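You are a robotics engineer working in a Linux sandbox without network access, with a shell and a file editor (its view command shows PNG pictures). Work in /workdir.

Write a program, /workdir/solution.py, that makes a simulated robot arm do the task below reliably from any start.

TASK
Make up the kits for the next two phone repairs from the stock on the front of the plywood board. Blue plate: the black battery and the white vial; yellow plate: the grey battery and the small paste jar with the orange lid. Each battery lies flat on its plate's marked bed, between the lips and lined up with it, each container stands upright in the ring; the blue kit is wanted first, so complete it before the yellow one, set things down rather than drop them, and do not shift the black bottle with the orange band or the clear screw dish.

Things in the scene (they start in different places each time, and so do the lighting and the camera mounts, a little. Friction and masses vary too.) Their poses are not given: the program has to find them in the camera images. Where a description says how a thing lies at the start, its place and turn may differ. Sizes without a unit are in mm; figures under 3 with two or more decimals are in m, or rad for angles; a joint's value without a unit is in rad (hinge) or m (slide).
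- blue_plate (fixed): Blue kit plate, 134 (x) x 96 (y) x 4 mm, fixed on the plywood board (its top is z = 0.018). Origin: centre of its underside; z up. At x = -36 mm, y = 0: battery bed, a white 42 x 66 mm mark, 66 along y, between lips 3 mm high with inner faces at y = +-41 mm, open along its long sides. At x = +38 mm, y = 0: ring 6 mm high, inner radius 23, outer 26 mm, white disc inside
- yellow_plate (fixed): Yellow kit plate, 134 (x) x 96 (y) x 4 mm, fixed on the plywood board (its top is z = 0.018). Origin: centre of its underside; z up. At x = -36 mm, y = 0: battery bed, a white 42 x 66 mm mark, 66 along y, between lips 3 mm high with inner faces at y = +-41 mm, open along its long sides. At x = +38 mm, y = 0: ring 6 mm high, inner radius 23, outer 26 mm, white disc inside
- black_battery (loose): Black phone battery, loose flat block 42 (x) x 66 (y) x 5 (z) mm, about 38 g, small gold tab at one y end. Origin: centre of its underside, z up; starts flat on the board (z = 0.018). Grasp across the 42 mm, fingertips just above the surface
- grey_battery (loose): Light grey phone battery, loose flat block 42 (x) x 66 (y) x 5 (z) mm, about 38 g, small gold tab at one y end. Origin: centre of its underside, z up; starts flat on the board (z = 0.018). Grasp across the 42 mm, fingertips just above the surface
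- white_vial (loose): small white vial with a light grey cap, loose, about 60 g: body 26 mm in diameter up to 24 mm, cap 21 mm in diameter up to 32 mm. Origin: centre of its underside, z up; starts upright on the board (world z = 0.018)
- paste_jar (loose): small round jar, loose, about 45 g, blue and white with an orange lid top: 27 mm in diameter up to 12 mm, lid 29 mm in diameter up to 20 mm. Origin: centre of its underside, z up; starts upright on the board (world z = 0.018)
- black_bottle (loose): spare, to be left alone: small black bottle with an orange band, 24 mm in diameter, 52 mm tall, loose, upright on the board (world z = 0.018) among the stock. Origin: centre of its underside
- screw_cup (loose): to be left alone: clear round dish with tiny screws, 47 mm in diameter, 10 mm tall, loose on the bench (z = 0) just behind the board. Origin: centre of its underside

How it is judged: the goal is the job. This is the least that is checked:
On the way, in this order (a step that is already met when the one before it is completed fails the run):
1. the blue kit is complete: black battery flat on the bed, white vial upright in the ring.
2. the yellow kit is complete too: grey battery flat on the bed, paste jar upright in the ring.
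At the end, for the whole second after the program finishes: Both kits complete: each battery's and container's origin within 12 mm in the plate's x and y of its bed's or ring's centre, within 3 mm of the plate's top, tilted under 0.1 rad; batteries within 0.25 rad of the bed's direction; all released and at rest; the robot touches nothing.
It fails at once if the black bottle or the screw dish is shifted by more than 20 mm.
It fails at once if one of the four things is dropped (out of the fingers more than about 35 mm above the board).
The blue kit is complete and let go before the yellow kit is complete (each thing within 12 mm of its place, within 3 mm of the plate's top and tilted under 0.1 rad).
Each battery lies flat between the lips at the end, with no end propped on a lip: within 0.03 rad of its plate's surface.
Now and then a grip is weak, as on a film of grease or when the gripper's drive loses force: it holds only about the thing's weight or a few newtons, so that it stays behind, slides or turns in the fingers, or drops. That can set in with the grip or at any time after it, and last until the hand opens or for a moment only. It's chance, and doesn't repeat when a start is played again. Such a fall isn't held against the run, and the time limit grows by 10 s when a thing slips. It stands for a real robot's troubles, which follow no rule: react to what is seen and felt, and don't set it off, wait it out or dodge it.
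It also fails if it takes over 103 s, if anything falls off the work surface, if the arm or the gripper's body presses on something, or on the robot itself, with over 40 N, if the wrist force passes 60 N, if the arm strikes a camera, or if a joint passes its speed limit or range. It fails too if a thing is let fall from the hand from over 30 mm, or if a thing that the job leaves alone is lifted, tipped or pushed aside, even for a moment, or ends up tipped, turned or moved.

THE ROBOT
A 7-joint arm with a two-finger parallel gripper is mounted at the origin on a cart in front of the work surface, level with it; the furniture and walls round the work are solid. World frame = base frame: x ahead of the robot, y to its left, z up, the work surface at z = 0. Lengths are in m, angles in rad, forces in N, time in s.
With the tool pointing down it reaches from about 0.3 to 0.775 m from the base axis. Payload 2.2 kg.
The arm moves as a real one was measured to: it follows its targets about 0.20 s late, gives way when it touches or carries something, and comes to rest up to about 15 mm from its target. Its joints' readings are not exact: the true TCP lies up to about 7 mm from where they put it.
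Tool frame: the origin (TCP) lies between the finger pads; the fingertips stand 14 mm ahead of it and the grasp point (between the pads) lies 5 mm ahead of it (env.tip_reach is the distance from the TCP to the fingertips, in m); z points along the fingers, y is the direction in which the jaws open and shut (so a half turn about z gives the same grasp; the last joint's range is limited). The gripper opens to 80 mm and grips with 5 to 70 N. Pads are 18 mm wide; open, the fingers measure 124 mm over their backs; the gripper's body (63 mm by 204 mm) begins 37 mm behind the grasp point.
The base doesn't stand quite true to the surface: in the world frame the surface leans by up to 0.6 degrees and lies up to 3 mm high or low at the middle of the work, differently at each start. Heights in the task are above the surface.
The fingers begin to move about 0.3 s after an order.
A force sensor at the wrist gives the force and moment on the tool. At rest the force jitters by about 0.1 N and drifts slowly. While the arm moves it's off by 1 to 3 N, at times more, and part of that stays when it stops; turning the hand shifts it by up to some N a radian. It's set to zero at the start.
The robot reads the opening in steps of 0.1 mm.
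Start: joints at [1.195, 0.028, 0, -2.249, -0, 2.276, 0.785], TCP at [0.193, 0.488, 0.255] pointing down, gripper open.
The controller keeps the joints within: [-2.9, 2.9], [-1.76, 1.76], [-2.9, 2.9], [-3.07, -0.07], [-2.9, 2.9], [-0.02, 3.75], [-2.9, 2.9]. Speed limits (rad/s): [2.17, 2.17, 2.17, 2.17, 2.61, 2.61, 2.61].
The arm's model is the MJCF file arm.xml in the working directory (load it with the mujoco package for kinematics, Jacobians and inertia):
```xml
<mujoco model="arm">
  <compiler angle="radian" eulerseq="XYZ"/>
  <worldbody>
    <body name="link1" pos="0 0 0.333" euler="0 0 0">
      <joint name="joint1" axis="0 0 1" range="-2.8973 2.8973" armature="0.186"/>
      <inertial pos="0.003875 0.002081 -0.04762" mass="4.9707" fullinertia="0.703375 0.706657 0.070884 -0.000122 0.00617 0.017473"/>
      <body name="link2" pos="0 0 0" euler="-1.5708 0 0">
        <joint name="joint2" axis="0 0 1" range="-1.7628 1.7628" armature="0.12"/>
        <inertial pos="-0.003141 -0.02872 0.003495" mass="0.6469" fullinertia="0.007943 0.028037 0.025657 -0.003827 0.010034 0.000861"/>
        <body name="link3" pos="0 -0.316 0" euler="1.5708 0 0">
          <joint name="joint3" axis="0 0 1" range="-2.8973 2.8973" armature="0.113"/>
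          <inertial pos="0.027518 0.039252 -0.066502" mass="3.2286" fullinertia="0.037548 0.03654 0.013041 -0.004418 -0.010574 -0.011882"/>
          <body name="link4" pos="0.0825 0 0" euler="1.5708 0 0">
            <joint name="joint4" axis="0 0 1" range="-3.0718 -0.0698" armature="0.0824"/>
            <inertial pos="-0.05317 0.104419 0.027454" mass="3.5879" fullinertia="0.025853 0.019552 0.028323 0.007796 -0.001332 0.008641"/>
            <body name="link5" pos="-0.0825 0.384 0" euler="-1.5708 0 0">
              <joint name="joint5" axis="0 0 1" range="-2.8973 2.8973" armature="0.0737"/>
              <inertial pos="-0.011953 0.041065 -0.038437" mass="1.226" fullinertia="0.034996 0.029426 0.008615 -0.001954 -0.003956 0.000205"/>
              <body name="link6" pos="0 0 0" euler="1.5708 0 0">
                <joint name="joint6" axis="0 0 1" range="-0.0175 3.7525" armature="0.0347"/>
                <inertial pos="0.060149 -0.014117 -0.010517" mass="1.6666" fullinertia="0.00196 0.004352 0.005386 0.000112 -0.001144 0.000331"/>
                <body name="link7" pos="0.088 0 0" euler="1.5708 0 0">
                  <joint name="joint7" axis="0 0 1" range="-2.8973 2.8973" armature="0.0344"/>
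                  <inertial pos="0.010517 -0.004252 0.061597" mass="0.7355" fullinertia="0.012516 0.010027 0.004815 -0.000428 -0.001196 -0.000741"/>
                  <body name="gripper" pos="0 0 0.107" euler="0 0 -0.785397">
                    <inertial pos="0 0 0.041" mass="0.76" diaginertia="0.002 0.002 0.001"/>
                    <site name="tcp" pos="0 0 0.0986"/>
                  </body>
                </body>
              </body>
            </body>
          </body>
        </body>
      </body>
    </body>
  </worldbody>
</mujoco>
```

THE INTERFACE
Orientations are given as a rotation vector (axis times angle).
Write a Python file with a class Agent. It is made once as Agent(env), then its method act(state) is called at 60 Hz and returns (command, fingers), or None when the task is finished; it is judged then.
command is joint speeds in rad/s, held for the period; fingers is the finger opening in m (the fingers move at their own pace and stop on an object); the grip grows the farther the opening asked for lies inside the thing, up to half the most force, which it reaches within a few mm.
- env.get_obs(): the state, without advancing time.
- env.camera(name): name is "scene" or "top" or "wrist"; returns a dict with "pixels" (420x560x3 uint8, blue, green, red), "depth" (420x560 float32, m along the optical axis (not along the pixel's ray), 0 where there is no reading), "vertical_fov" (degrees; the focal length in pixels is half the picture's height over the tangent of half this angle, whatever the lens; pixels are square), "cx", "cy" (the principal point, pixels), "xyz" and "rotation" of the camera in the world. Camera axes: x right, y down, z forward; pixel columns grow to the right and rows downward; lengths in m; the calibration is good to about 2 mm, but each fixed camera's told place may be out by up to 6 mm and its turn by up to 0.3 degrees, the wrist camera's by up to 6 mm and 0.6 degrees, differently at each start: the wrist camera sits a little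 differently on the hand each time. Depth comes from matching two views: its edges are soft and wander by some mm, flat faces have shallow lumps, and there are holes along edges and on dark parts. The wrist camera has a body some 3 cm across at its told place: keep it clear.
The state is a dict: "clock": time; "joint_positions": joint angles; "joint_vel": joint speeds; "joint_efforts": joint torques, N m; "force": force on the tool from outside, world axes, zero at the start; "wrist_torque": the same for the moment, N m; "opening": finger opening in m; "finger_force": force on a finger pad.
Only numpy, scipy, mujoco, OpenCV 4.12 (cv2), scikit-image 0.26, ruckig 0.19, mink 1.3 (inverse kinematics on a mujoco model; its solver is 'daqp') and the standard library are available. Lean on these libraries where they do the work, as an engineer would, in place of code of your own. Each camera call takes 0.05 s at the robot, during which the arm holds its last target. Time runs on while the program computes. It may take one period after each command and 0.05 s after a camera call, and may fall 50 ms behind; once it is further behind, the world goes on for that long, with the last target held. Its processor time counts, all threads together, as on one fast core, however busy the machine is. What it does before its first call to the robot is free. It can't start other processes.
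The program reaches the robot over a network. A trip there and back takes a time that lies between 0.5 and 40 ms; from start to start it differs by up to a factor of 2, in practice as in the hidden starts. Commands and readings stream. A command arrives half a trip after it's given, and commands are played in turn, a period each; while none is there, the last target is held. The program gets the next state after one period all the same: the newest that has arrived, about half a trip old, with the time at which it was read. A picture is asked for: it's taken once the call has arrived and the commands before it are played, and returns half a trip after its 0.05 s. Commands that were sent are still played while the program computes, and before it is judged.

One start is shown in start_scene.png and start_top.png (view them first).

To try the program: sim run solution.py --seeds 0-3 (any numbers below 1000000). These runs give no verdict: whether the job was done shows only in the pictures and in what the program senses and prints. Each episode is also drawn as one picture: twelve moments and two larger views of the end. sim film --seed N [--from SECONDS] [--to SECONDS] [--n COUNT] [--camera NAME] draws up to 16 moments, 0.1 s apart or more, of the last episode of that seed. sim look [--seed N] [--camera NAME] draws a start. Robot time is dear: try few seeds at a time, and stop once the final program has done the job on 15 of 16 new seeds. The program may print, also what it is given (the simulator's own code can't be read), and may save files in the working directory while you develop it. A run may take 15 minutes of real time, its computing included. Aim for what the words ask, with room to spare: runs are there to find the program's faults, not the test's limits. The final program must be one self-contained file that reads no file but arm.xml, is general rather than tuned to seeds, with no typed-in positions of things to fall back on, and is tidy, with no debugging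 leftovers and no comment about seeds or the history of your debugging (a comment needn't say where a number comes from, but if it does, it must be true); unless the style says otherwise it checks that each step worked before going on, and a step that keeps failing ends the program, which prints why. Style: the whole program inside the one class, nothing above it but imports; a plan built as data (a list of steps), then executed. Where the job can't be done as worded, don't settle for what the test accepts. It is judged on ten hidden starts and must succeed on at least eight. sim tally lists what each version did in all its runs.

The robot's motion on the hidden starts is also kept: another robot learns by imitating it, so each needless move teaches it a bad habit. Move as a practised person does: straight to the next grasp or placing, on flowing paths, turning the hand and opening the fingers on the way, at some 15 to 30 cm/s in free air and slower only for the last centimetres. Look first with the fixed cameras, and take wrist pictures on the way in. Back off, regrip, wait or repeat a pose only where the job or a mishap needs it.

View /workdir/start_scene.png

View /workdir/start_top.png

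```bash
cd /workdir; ls -la; sim --help; sim run --help; sim look --help; sim film --help; nproc; python -V
```

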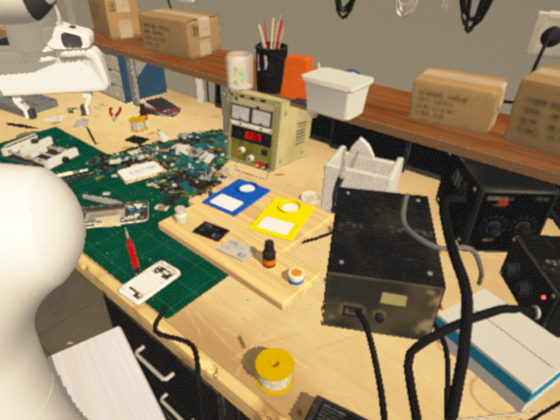

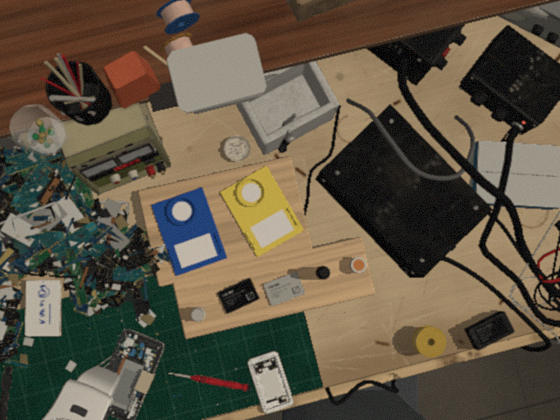

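```text
total 856
drwxr-xr-x  3 agent agent   4096 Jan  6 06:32 .
drwxr-xr-x 23 root  root    4096 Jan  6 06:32 ..
-rw-r--r--  1 agent agent   2541 Jan  1  1970 arm.xml
drwxr-xr-x  2 agent agent   4096 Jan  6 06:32 pics
-rw-r--r--  1 agent agent 412397 Jan  1  1970 start_scene.png
-rw-r--r--  1 agent agent 446448 Jan  1  1970 start_top.png
usage: sim [-h] {run,look,film,tally} ...

positional arguments:
  {run,look,film,tally}

options:
  -h, --help            show this help message and exit
usage: sim run [-h] [--seeds SEEDS] [--film] program

positional arguments:
  program

options:
  -h, --help     show this help message and exit
  --seeds SEEDS
  --film
usage: sim look [-h] [--seed SEED] [--camera CAMERA]

options:
  -h, --help       show this help message and exit
  --seed SEED
  --camera CAMERA
usage: sim film [-h] [--seed SEED] [--from START] [--to STOP] [--n N]
                [--camera CAMERA]

options:
  -h, --help       show this help message and exit
  --seed SEED
  --from START
  --to STOP
  --n N
  --camera CAMERA
4
Python 3.13.15
```

```bash
cd /workdir; mkdir -p data; cat > probe.py <<'E'
import numpy as np, pickle, time, os
class Agent:
    def __init__(s, env):
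        s.env=env
    def act(s, st):
        d={n:s.env.camera(n) for n in ("scene","top","wrist")}
        d['st']=st
        k=len(os.listdir('data'))
        pickle.dump(d,open(f'data/s{k}_{int(time.time()*1000)%100000}.pkl','wb'))
        print(k,st, [a for a in dir(s.env) if not a.startswith('__')], s.env.tip_reach)
        for n in ("scene","top","wrist"): print(n,{a:b for a,b in d[n].items() if a not in('pixels','depth')})
        return None
E
sim run probe.py --seeds 0-1; ls data pics; sim tally
```

```text
seed 0: ran (1.53 s)
  peaks (forces smoothed over 0.04 s; joint_speed as a share of its limit): {'wrist_N': 0.03, 'joint_speed': 0.0}
  printed:
    1 {'clock': 0.0, 'joint_positions': array([ 1.19488644e+00,  2.66060415e-02,  1.26228079e-04, -2.25013991e+00,
           -1.87990876e-07,  2.27609939e+00,  7.85425472e-01]), 'joint_vel': array([-8.68458158e-04, -1.97067670e-04, -7.63599404e-04, -2.18785856e-05,
            3.51486280e-04,  1.33301843e-03,  1.44094092e-04]), 'joint_efforts': array([-1.09293734e-01, -2.91478659e+01, -2.06029859e-02,  2.09402467e+01,
            4.74160932e-01,  2.27974069e+00,  9.72235756e-02]), 'force': array([0., 0., 0.]), 'wrist_torque': array([-0.00218841, -0.00141554, -0.00329171]), 'finger_force': 0.0, 'opening': 0.08053500000000001} ['MotionError', 'camera', 'get_obs', 'tip_reach'] 0.0136
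    scene {'vertical_fov': 52.884426044169764, 'cx': 272.2567236981613, 'cy': 214.224755198808, 'xyz': array([ 0.09983282, -0.38454253,  0.50169342]), 'rotation': array([-2.06332812,  0.64131296, -0.3072512 ])}
    top {'vertical_fov': 30.758024509645885, 'cx': 281.6062865981677, 'cy': 220.5275943701526, 'xyz': array([0.42384773, 0.23266988, 1.36075068]), 'rotation': array([-2.19199912,  2.18637934, -0.06069606])}
    wrist {'vertical_fov': 49.405319993825124, 'cx': 279.75740871363297, 'cy': 213.2146045219579, 'xyz': array([0.23107341, 0.55482617, 0.33393294]), 'rotation': array([ 2.73369396, -0.51910077, -0.09562966])}
seed 1: ran (1.53 s)
  peaks (forces smoothed over 0.04 s; joint_speed as a share of its limit): {'wrist_N': 0.05, 'joint_speed': 0.0}
  printed:
    0 {'clock': 0.0, 'joint_positions': array([ 1.19490302e+00,  2.66259990e-02,  1.03054072e-04, -2.25015141e+00,
            4.41226462e-06,  2.27614647e+00,  7.85393190e-01]), 'joint_vel': array([-0.0007482 ,  0.00030385,  0.00074619,  0.00107016,  0.00070928,
            0.00075433,  0.00026778]), 'joint_efforts': array([ -0.26784178, -28.90735508,  -0.15763139,  21.08572723,
             0.52130506,   2.31314516,   0.0962739 ]), 'force': array([0., 0., 0.]), 'wrist_torque': array([ 0.00324829, -0.00743195,  0.00219882]), 'finger_force': 0.0, 'opening': 0.08053500000000001} ['MotionError', 'camera', 'get_obs', 'tip_reach'] 0.0136
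    scene {'vertical_fov': 52.884426044169764, 'cx': 272.2567236981613, 'cy': 214.224755198808, 'xyz': array([ 0.12011217, -0.36307876,  0.50827096]), 'rotation': array([-2.07567562,  0.63526012, -0.33024121])}
    top {'vertical_fov': 30.758024509645885, 'cx': 281.6062865981677, 'cy': 220.5275943701526, 'xyz': array([0.434597  , 0.23029433, 1.35388666]), 'rotation': array([-2.18996237,  2.23235113, -0.03731702])}
    wrist {'vertical_fov': 49.405319993825124, 'cx': 279.75740871363297, 'cy': 213.2146045219579, 'xyz': array([0.23107706, 0.5548261 , 0.33393007]), 'rotation': array([ 2.73369756, -0.51910154, -0.09562874])}
2 run
data:
s0_76587.pkl
s1_76778.pkl

pics:
version 1, probe.py: 2 runs, on seeds 0-1; peak wrist force 0 N, highest fall 0 mm, largest shift of a thing to be left alone 0 mm
The program as it stands hasn't run.
```

```bash
cd /workdir; sed -i 's/^        print(k,st.*/        print(k)/; /for n in ("scene","top","wrist"): print/d' probe.py; sed -i "s#f'data/s{k}_{int(time.time()\*1000)%100000}.pkl'#f'data/c{int(d[\"top\"][\"xyz\"][0]*1e6)}.pkl'#; s/print(k)/print(int(d['top']['xyz'][0]*1e6))/" probe.py; sim run probe.py --seeds 2-9 | grep -v peaks; ls data
cat > lib.py <<'E'
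import numpy as np, cv2, pickle, glob
from scipy.spatial.transform import Rotation as R
def cloud(c):
    h,w=c['depth'].shape; f=h/2/np.tan(np.radians(c['vertical_fov'])/2)
    u,v=np.meshgrid(np.arange(w),np.arange(h))
    d=c['depth']; P=np.stack([(u-c['cx'])/f*d,(v-c['cy'])/f*d,d],-1)
    return P@R.from_rotvec(c['rotation']).as_matrix().T+c['xyz']
def proj(c,P):
    f=210/np.tan(np.radians(c['vertical_fov'])/2)
    p=(P-c['xyz'])@R.from_rotvec(c['rotation']).as_matrix()
    return np.stack([p[...,0]/p[...,2]*f+c['cx'],p[...,1]/p[...,2]*f+c['cy']],-1)
def ortho(c,z,x0=.25,x1=.70,y0=-.05,y1=.5,res=.001,img=None):
    X,Y=np.meshgrid(np.arange(x1,x0,-res),np.arange(y1,y0,-res),indexing='ij')
    uv=proj(c,np.stack([X,Y,np.full_like(X,z)],-1)).astype(np.float32)
    return cv2.remap(c['pixels'] if img is None else img,uv[...,0],uv[...,1],cv2.INTER_CUBIC)
E
python - <<'E'
from lib import *
fs=sorted(glob.glob('data/*.pkl'))
D=[pickle.load(open(f,'rb')) for f in fs]
print(fs)
ims=[ortho(d['top'],.018,x0=.3,x1=.75,y0=0.05,y1=.55) for d in D]
cv2.imwrite('a.png',np.vstack([np.hstack(ims[i:i+4]) for i in (0,4)]))
d=D[0]
z=cloud(d['top'])[...,2]; 
zz=cv2.applyColorMap(np.clip((z+.02)/.12*255,0,255).astype(np.uint8),cv2.COLORMAP_JET); zz[d['top']['depth']==0]=0
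z=cloud(d['scene'])[...,2]; 
z2=cv2.applyColorMap(np.clip((z+.02)/.12*255,0,255).astype(np.uint8),cv2.COLORMAP_JET); z2[d['scene']['depth']==0]=0
cv2.imwrite('b.png',np.vstack([np.hstack([d['top']['pixels'],zz,d['wrist']['pixels']]),np.hstack([d['scene']['pixels'],z2,z2*0])]))
E
```

View /workdir/a.png

View /workdir/b.png

```text
seed 2: ran (1.52 s)
  printed:
    407228
seed 3: ran (1.55 s)
  printed:
    411253
seed 4: ran (1.55 s)
  printed:
    433517
seed 5: ran (1.51 s)
  printed:
    400255
seed 6: ran (1.54 s)
  printed:
    417632
seed 7: ran (1.52 s)
  printed:
    418378
seed 8: ran (1.55 s)
  printed:
    403644
seed 9: ran (1.55 s)
  printed:
    406858
8 run
c400255.pkl
c403644.pkl
c406858.pkl
c407228.pkl
c411253.pkl
c417632.pkl
c418378.pkl
c433517.pkl
s0_76587.pkl
s1_76778.pkl
['data/c400255.pkl', 'data/c403644.pkl', 'data/c406858.pkl', 'data/c407228.pkl', 'data/c411253.pkl', 'data/c417632.pkl', 'data/c418378.pkl', 'data/c433517.pkl', 'data/s0_76587.pkl', 'data/s1_76778.pkl']
```

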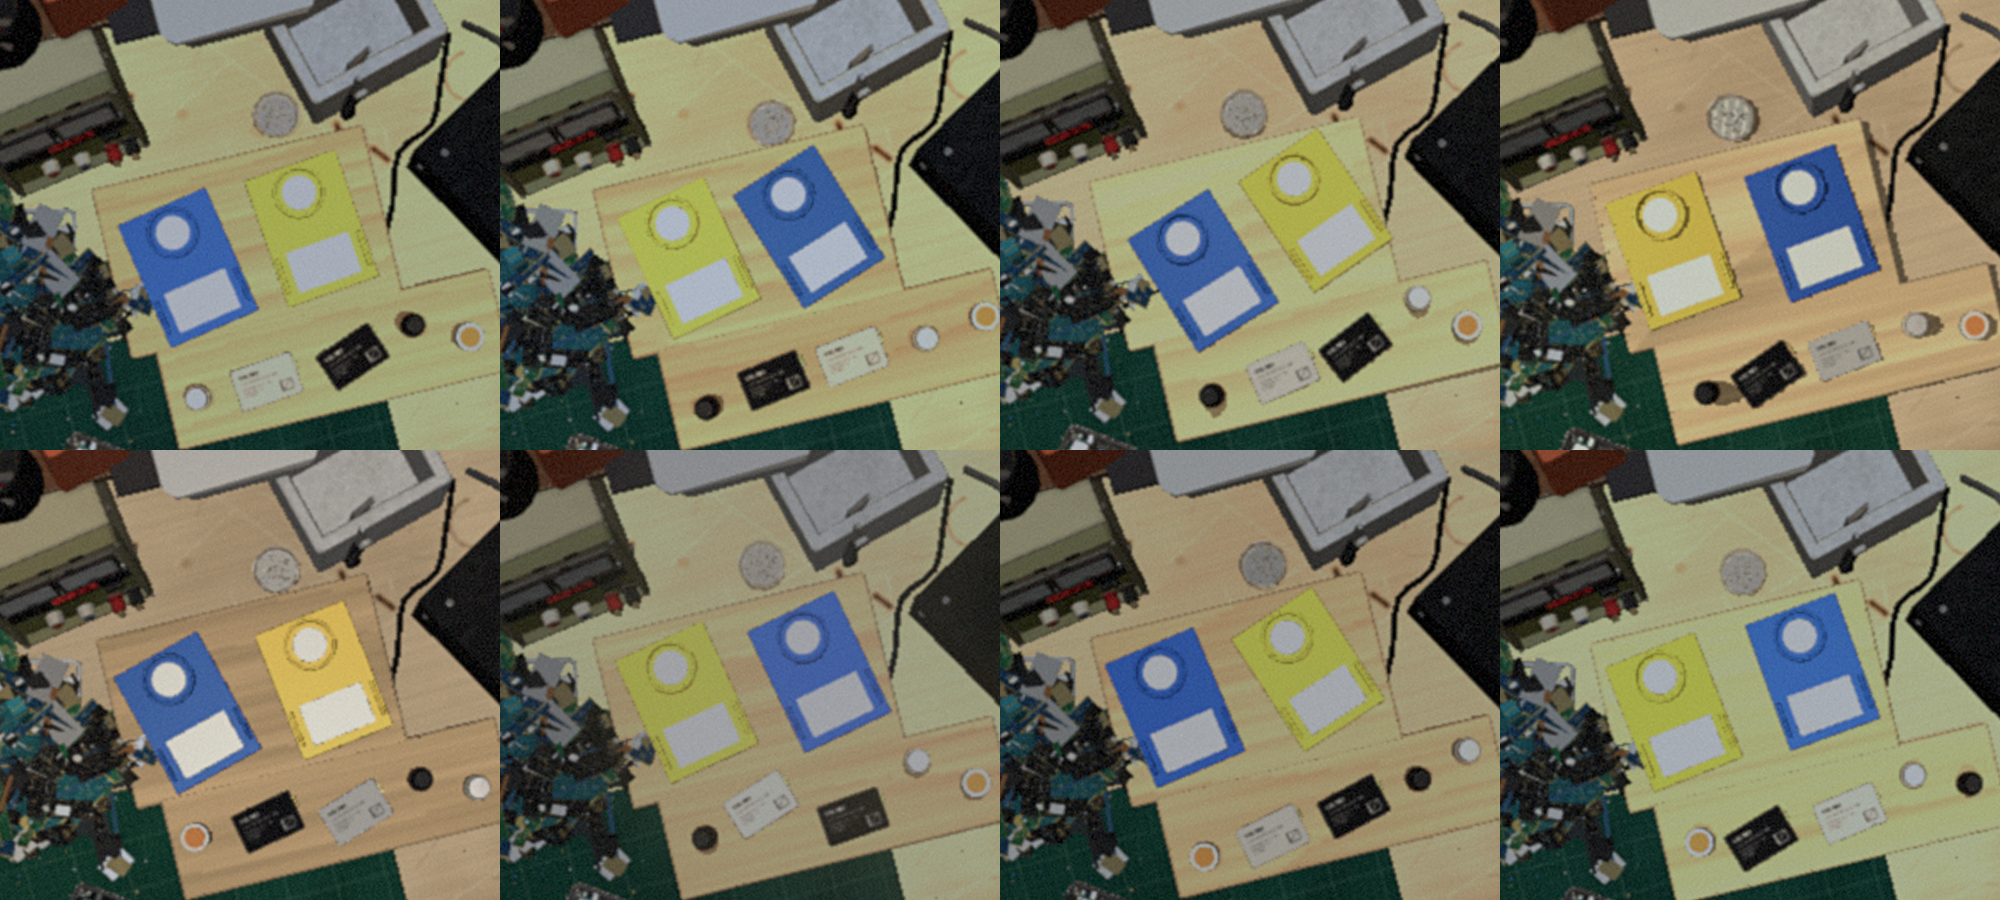

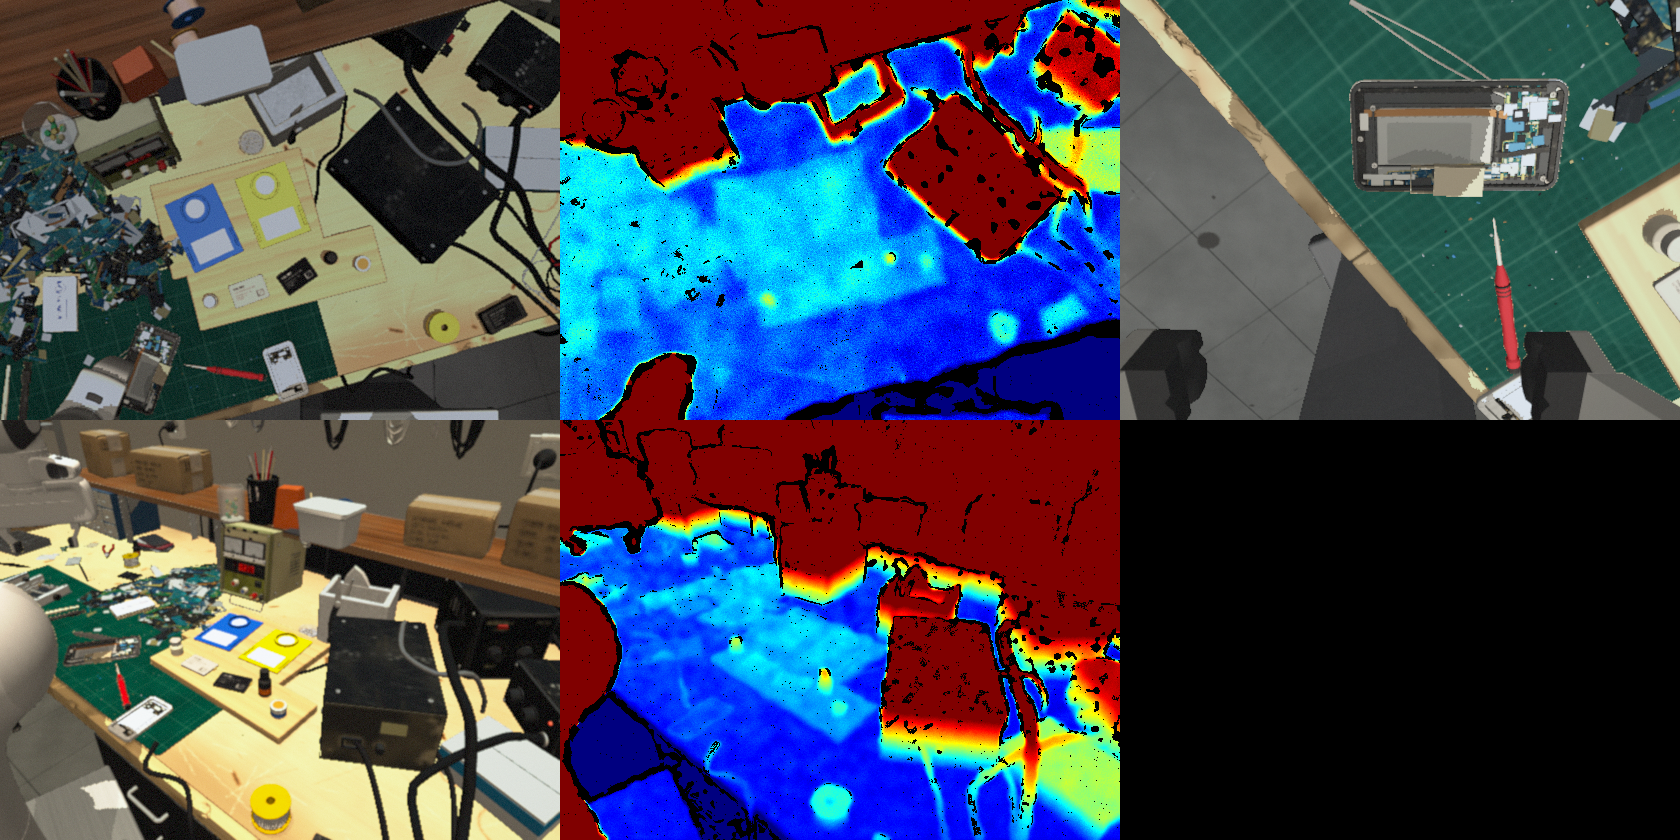

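```bash
cd /workdir; python - <<'E'
from lib import *
fs=sorted(glob.glob('data/*.pkl'))
D=[pickle.load(open(f,'rb')) for f in fs]
try:
    import matplotlib; print('mpl')
except Exception as e: print(e)
x0,x1,y0,y1,res=.1,.95,-.3,.75,.005
Hs=[]
for d in D:
    H=np.full((int((x1-x0)/res)+1,int((y1-y0)/res)+1),-.05)
    for n in('top','scene'):
        P=cloud(d[n])[d[n]['depth']>0]
        P=P[(P[:,0]>x0)&(P[:,0]<x1)&(P[:,1]>y0)&(P[:,1]<y1)]
        np.maximum.at(H,(((x1-P[:,0])/res).astype(int),((y1-P[:,1])/res).astype(int)),P[:,2])
    Hs.append(H)
H=np.median(Hs,0)
im=cv2.applyColorMap(np.clip(H/.35*255,0,255).astype(np.uint8),cv2.COLORMAP_JET)
im=cv2.resize(im,None,fx=7,fy=7,interpolation=cv2.INTER_NEAREST)
for x in np.arange(.15,.95,.05):
  for y in np.arange(-.25,.75,.05):
    i,j=int(round((x1-x)/res)),int(round((y1-y)/res))
    cv2.putText(im,'%d'%(H[i,j]*1000),(j*7-12,i*7+4),0,.45,(255,255,255),1)
  cv2.putText(im,'x%.2f'%x,(0,i*7),0,.5,(0,255,255),2)
for y in np.arange(-.2,.75,.1): cv2.putText(im,'y%.1f'%y,(int((y1-y)/res)*7-15,15),0,.5,(0,255,255),2)
cv2.imwrite('a.png',im)
ims=[cv2.resize(d['scene']['pixels'][150:330,130:370],None,fx=2.5,fy=2.5,interpolation=cv2.INTER_CUBIC) for d in D]
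cv2.imwrite('b.png',np.vstack([np.hstack(ims[i:i+3]) for i in (0,3,6)]))
import mujoco
m=mujoco.MjModel.from_xml_path('arm.xml'); dd=mujoco.MjData(m)
for d in D:
    dd.qpos[:]=d['st']['joint_positions']; mujoco.mj_kinematics(m,dd)
    Rt=dd.site_xmat[0].reshape(3,3); p=dd.site_xpos[0]
    c=d['wrist']; print(Rt.T@(c['xyz']-p), R.from_matrix(Rt.T@R.from_rotvec(c['rotation']).as_matrix()).as_euler('xyz',degrees=True))
print(Rt,p, Rt.T@R.from_rotvec(c['rotation']).as_matrix())
E
```

View /workdir/a.png

View /workdir/b.png

```text
No module named 'matplotlib'
[ 0.07638584  0.01134682 -0.07929618] [-2.08110342e+01 -4.09533081e-03  8.99752072e+01]
[ 0.07636814  0.01132436 -0.07927027] [-2.08153559e+01 -3.78870547e-03  8.99703526e+01]
[ 0.07636578  0.01136308 -0.07926393] [-2.08164981e+01 -5.33210438e-03  8.99765584e+01]
[ 0.07637135  0.01136058 -0.0792837 ] [-2.08140957e+01 -5.14553797e-03  8.99754573e+01]
[ 0.07637179  0.01132991 -0.07928776] [-2.08129028e+01 -3.42364845e-03  8.99718188e+01]
[ 0.07637019  0.01131902 -0.07927675] [-2.08145547e+01 -5.42030590e-03  8.99732234e+01]
[ 0.07637863  0.01131956 -0.07930246] [-2.08099589e+01 -4.23178822e-03  8.99724229e+01]
[ 0.07636474  0.01133395 -0.07928192] [-2.08134144e+01 -4.22658485e-03  8.99750992e+01]
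[ 0.0763734   0.01132942 -0.07929362] [-2.08125136e+01 -4.39816835e-03  8.99735531e+01]
[ 0.07637476  0.01132753 -0.07928634] [-2.08118313e+01 -4.56596486e-03  8.99722482e+01]
[[ 3.67028132e-01  9.30209809e-01 -2.47112318e-04]
 [ 9.30209617e-01 -3.67028215e-01 -5.97572398e-04]
 [-6.46564899e-04 -1.05403734e-05 -9.99999791e-01]] [0.19248514 0.48789178 0.25469612] [[ 4.84359546e-04 -9.34752206e-01 -3.55299985e-01]
 [ 9.99999880e-01  4.81070466e-04  9.76014915e-05]
 [ 7.96911203e-05 -3.55299990e-01  9.34752326e-01]]
```

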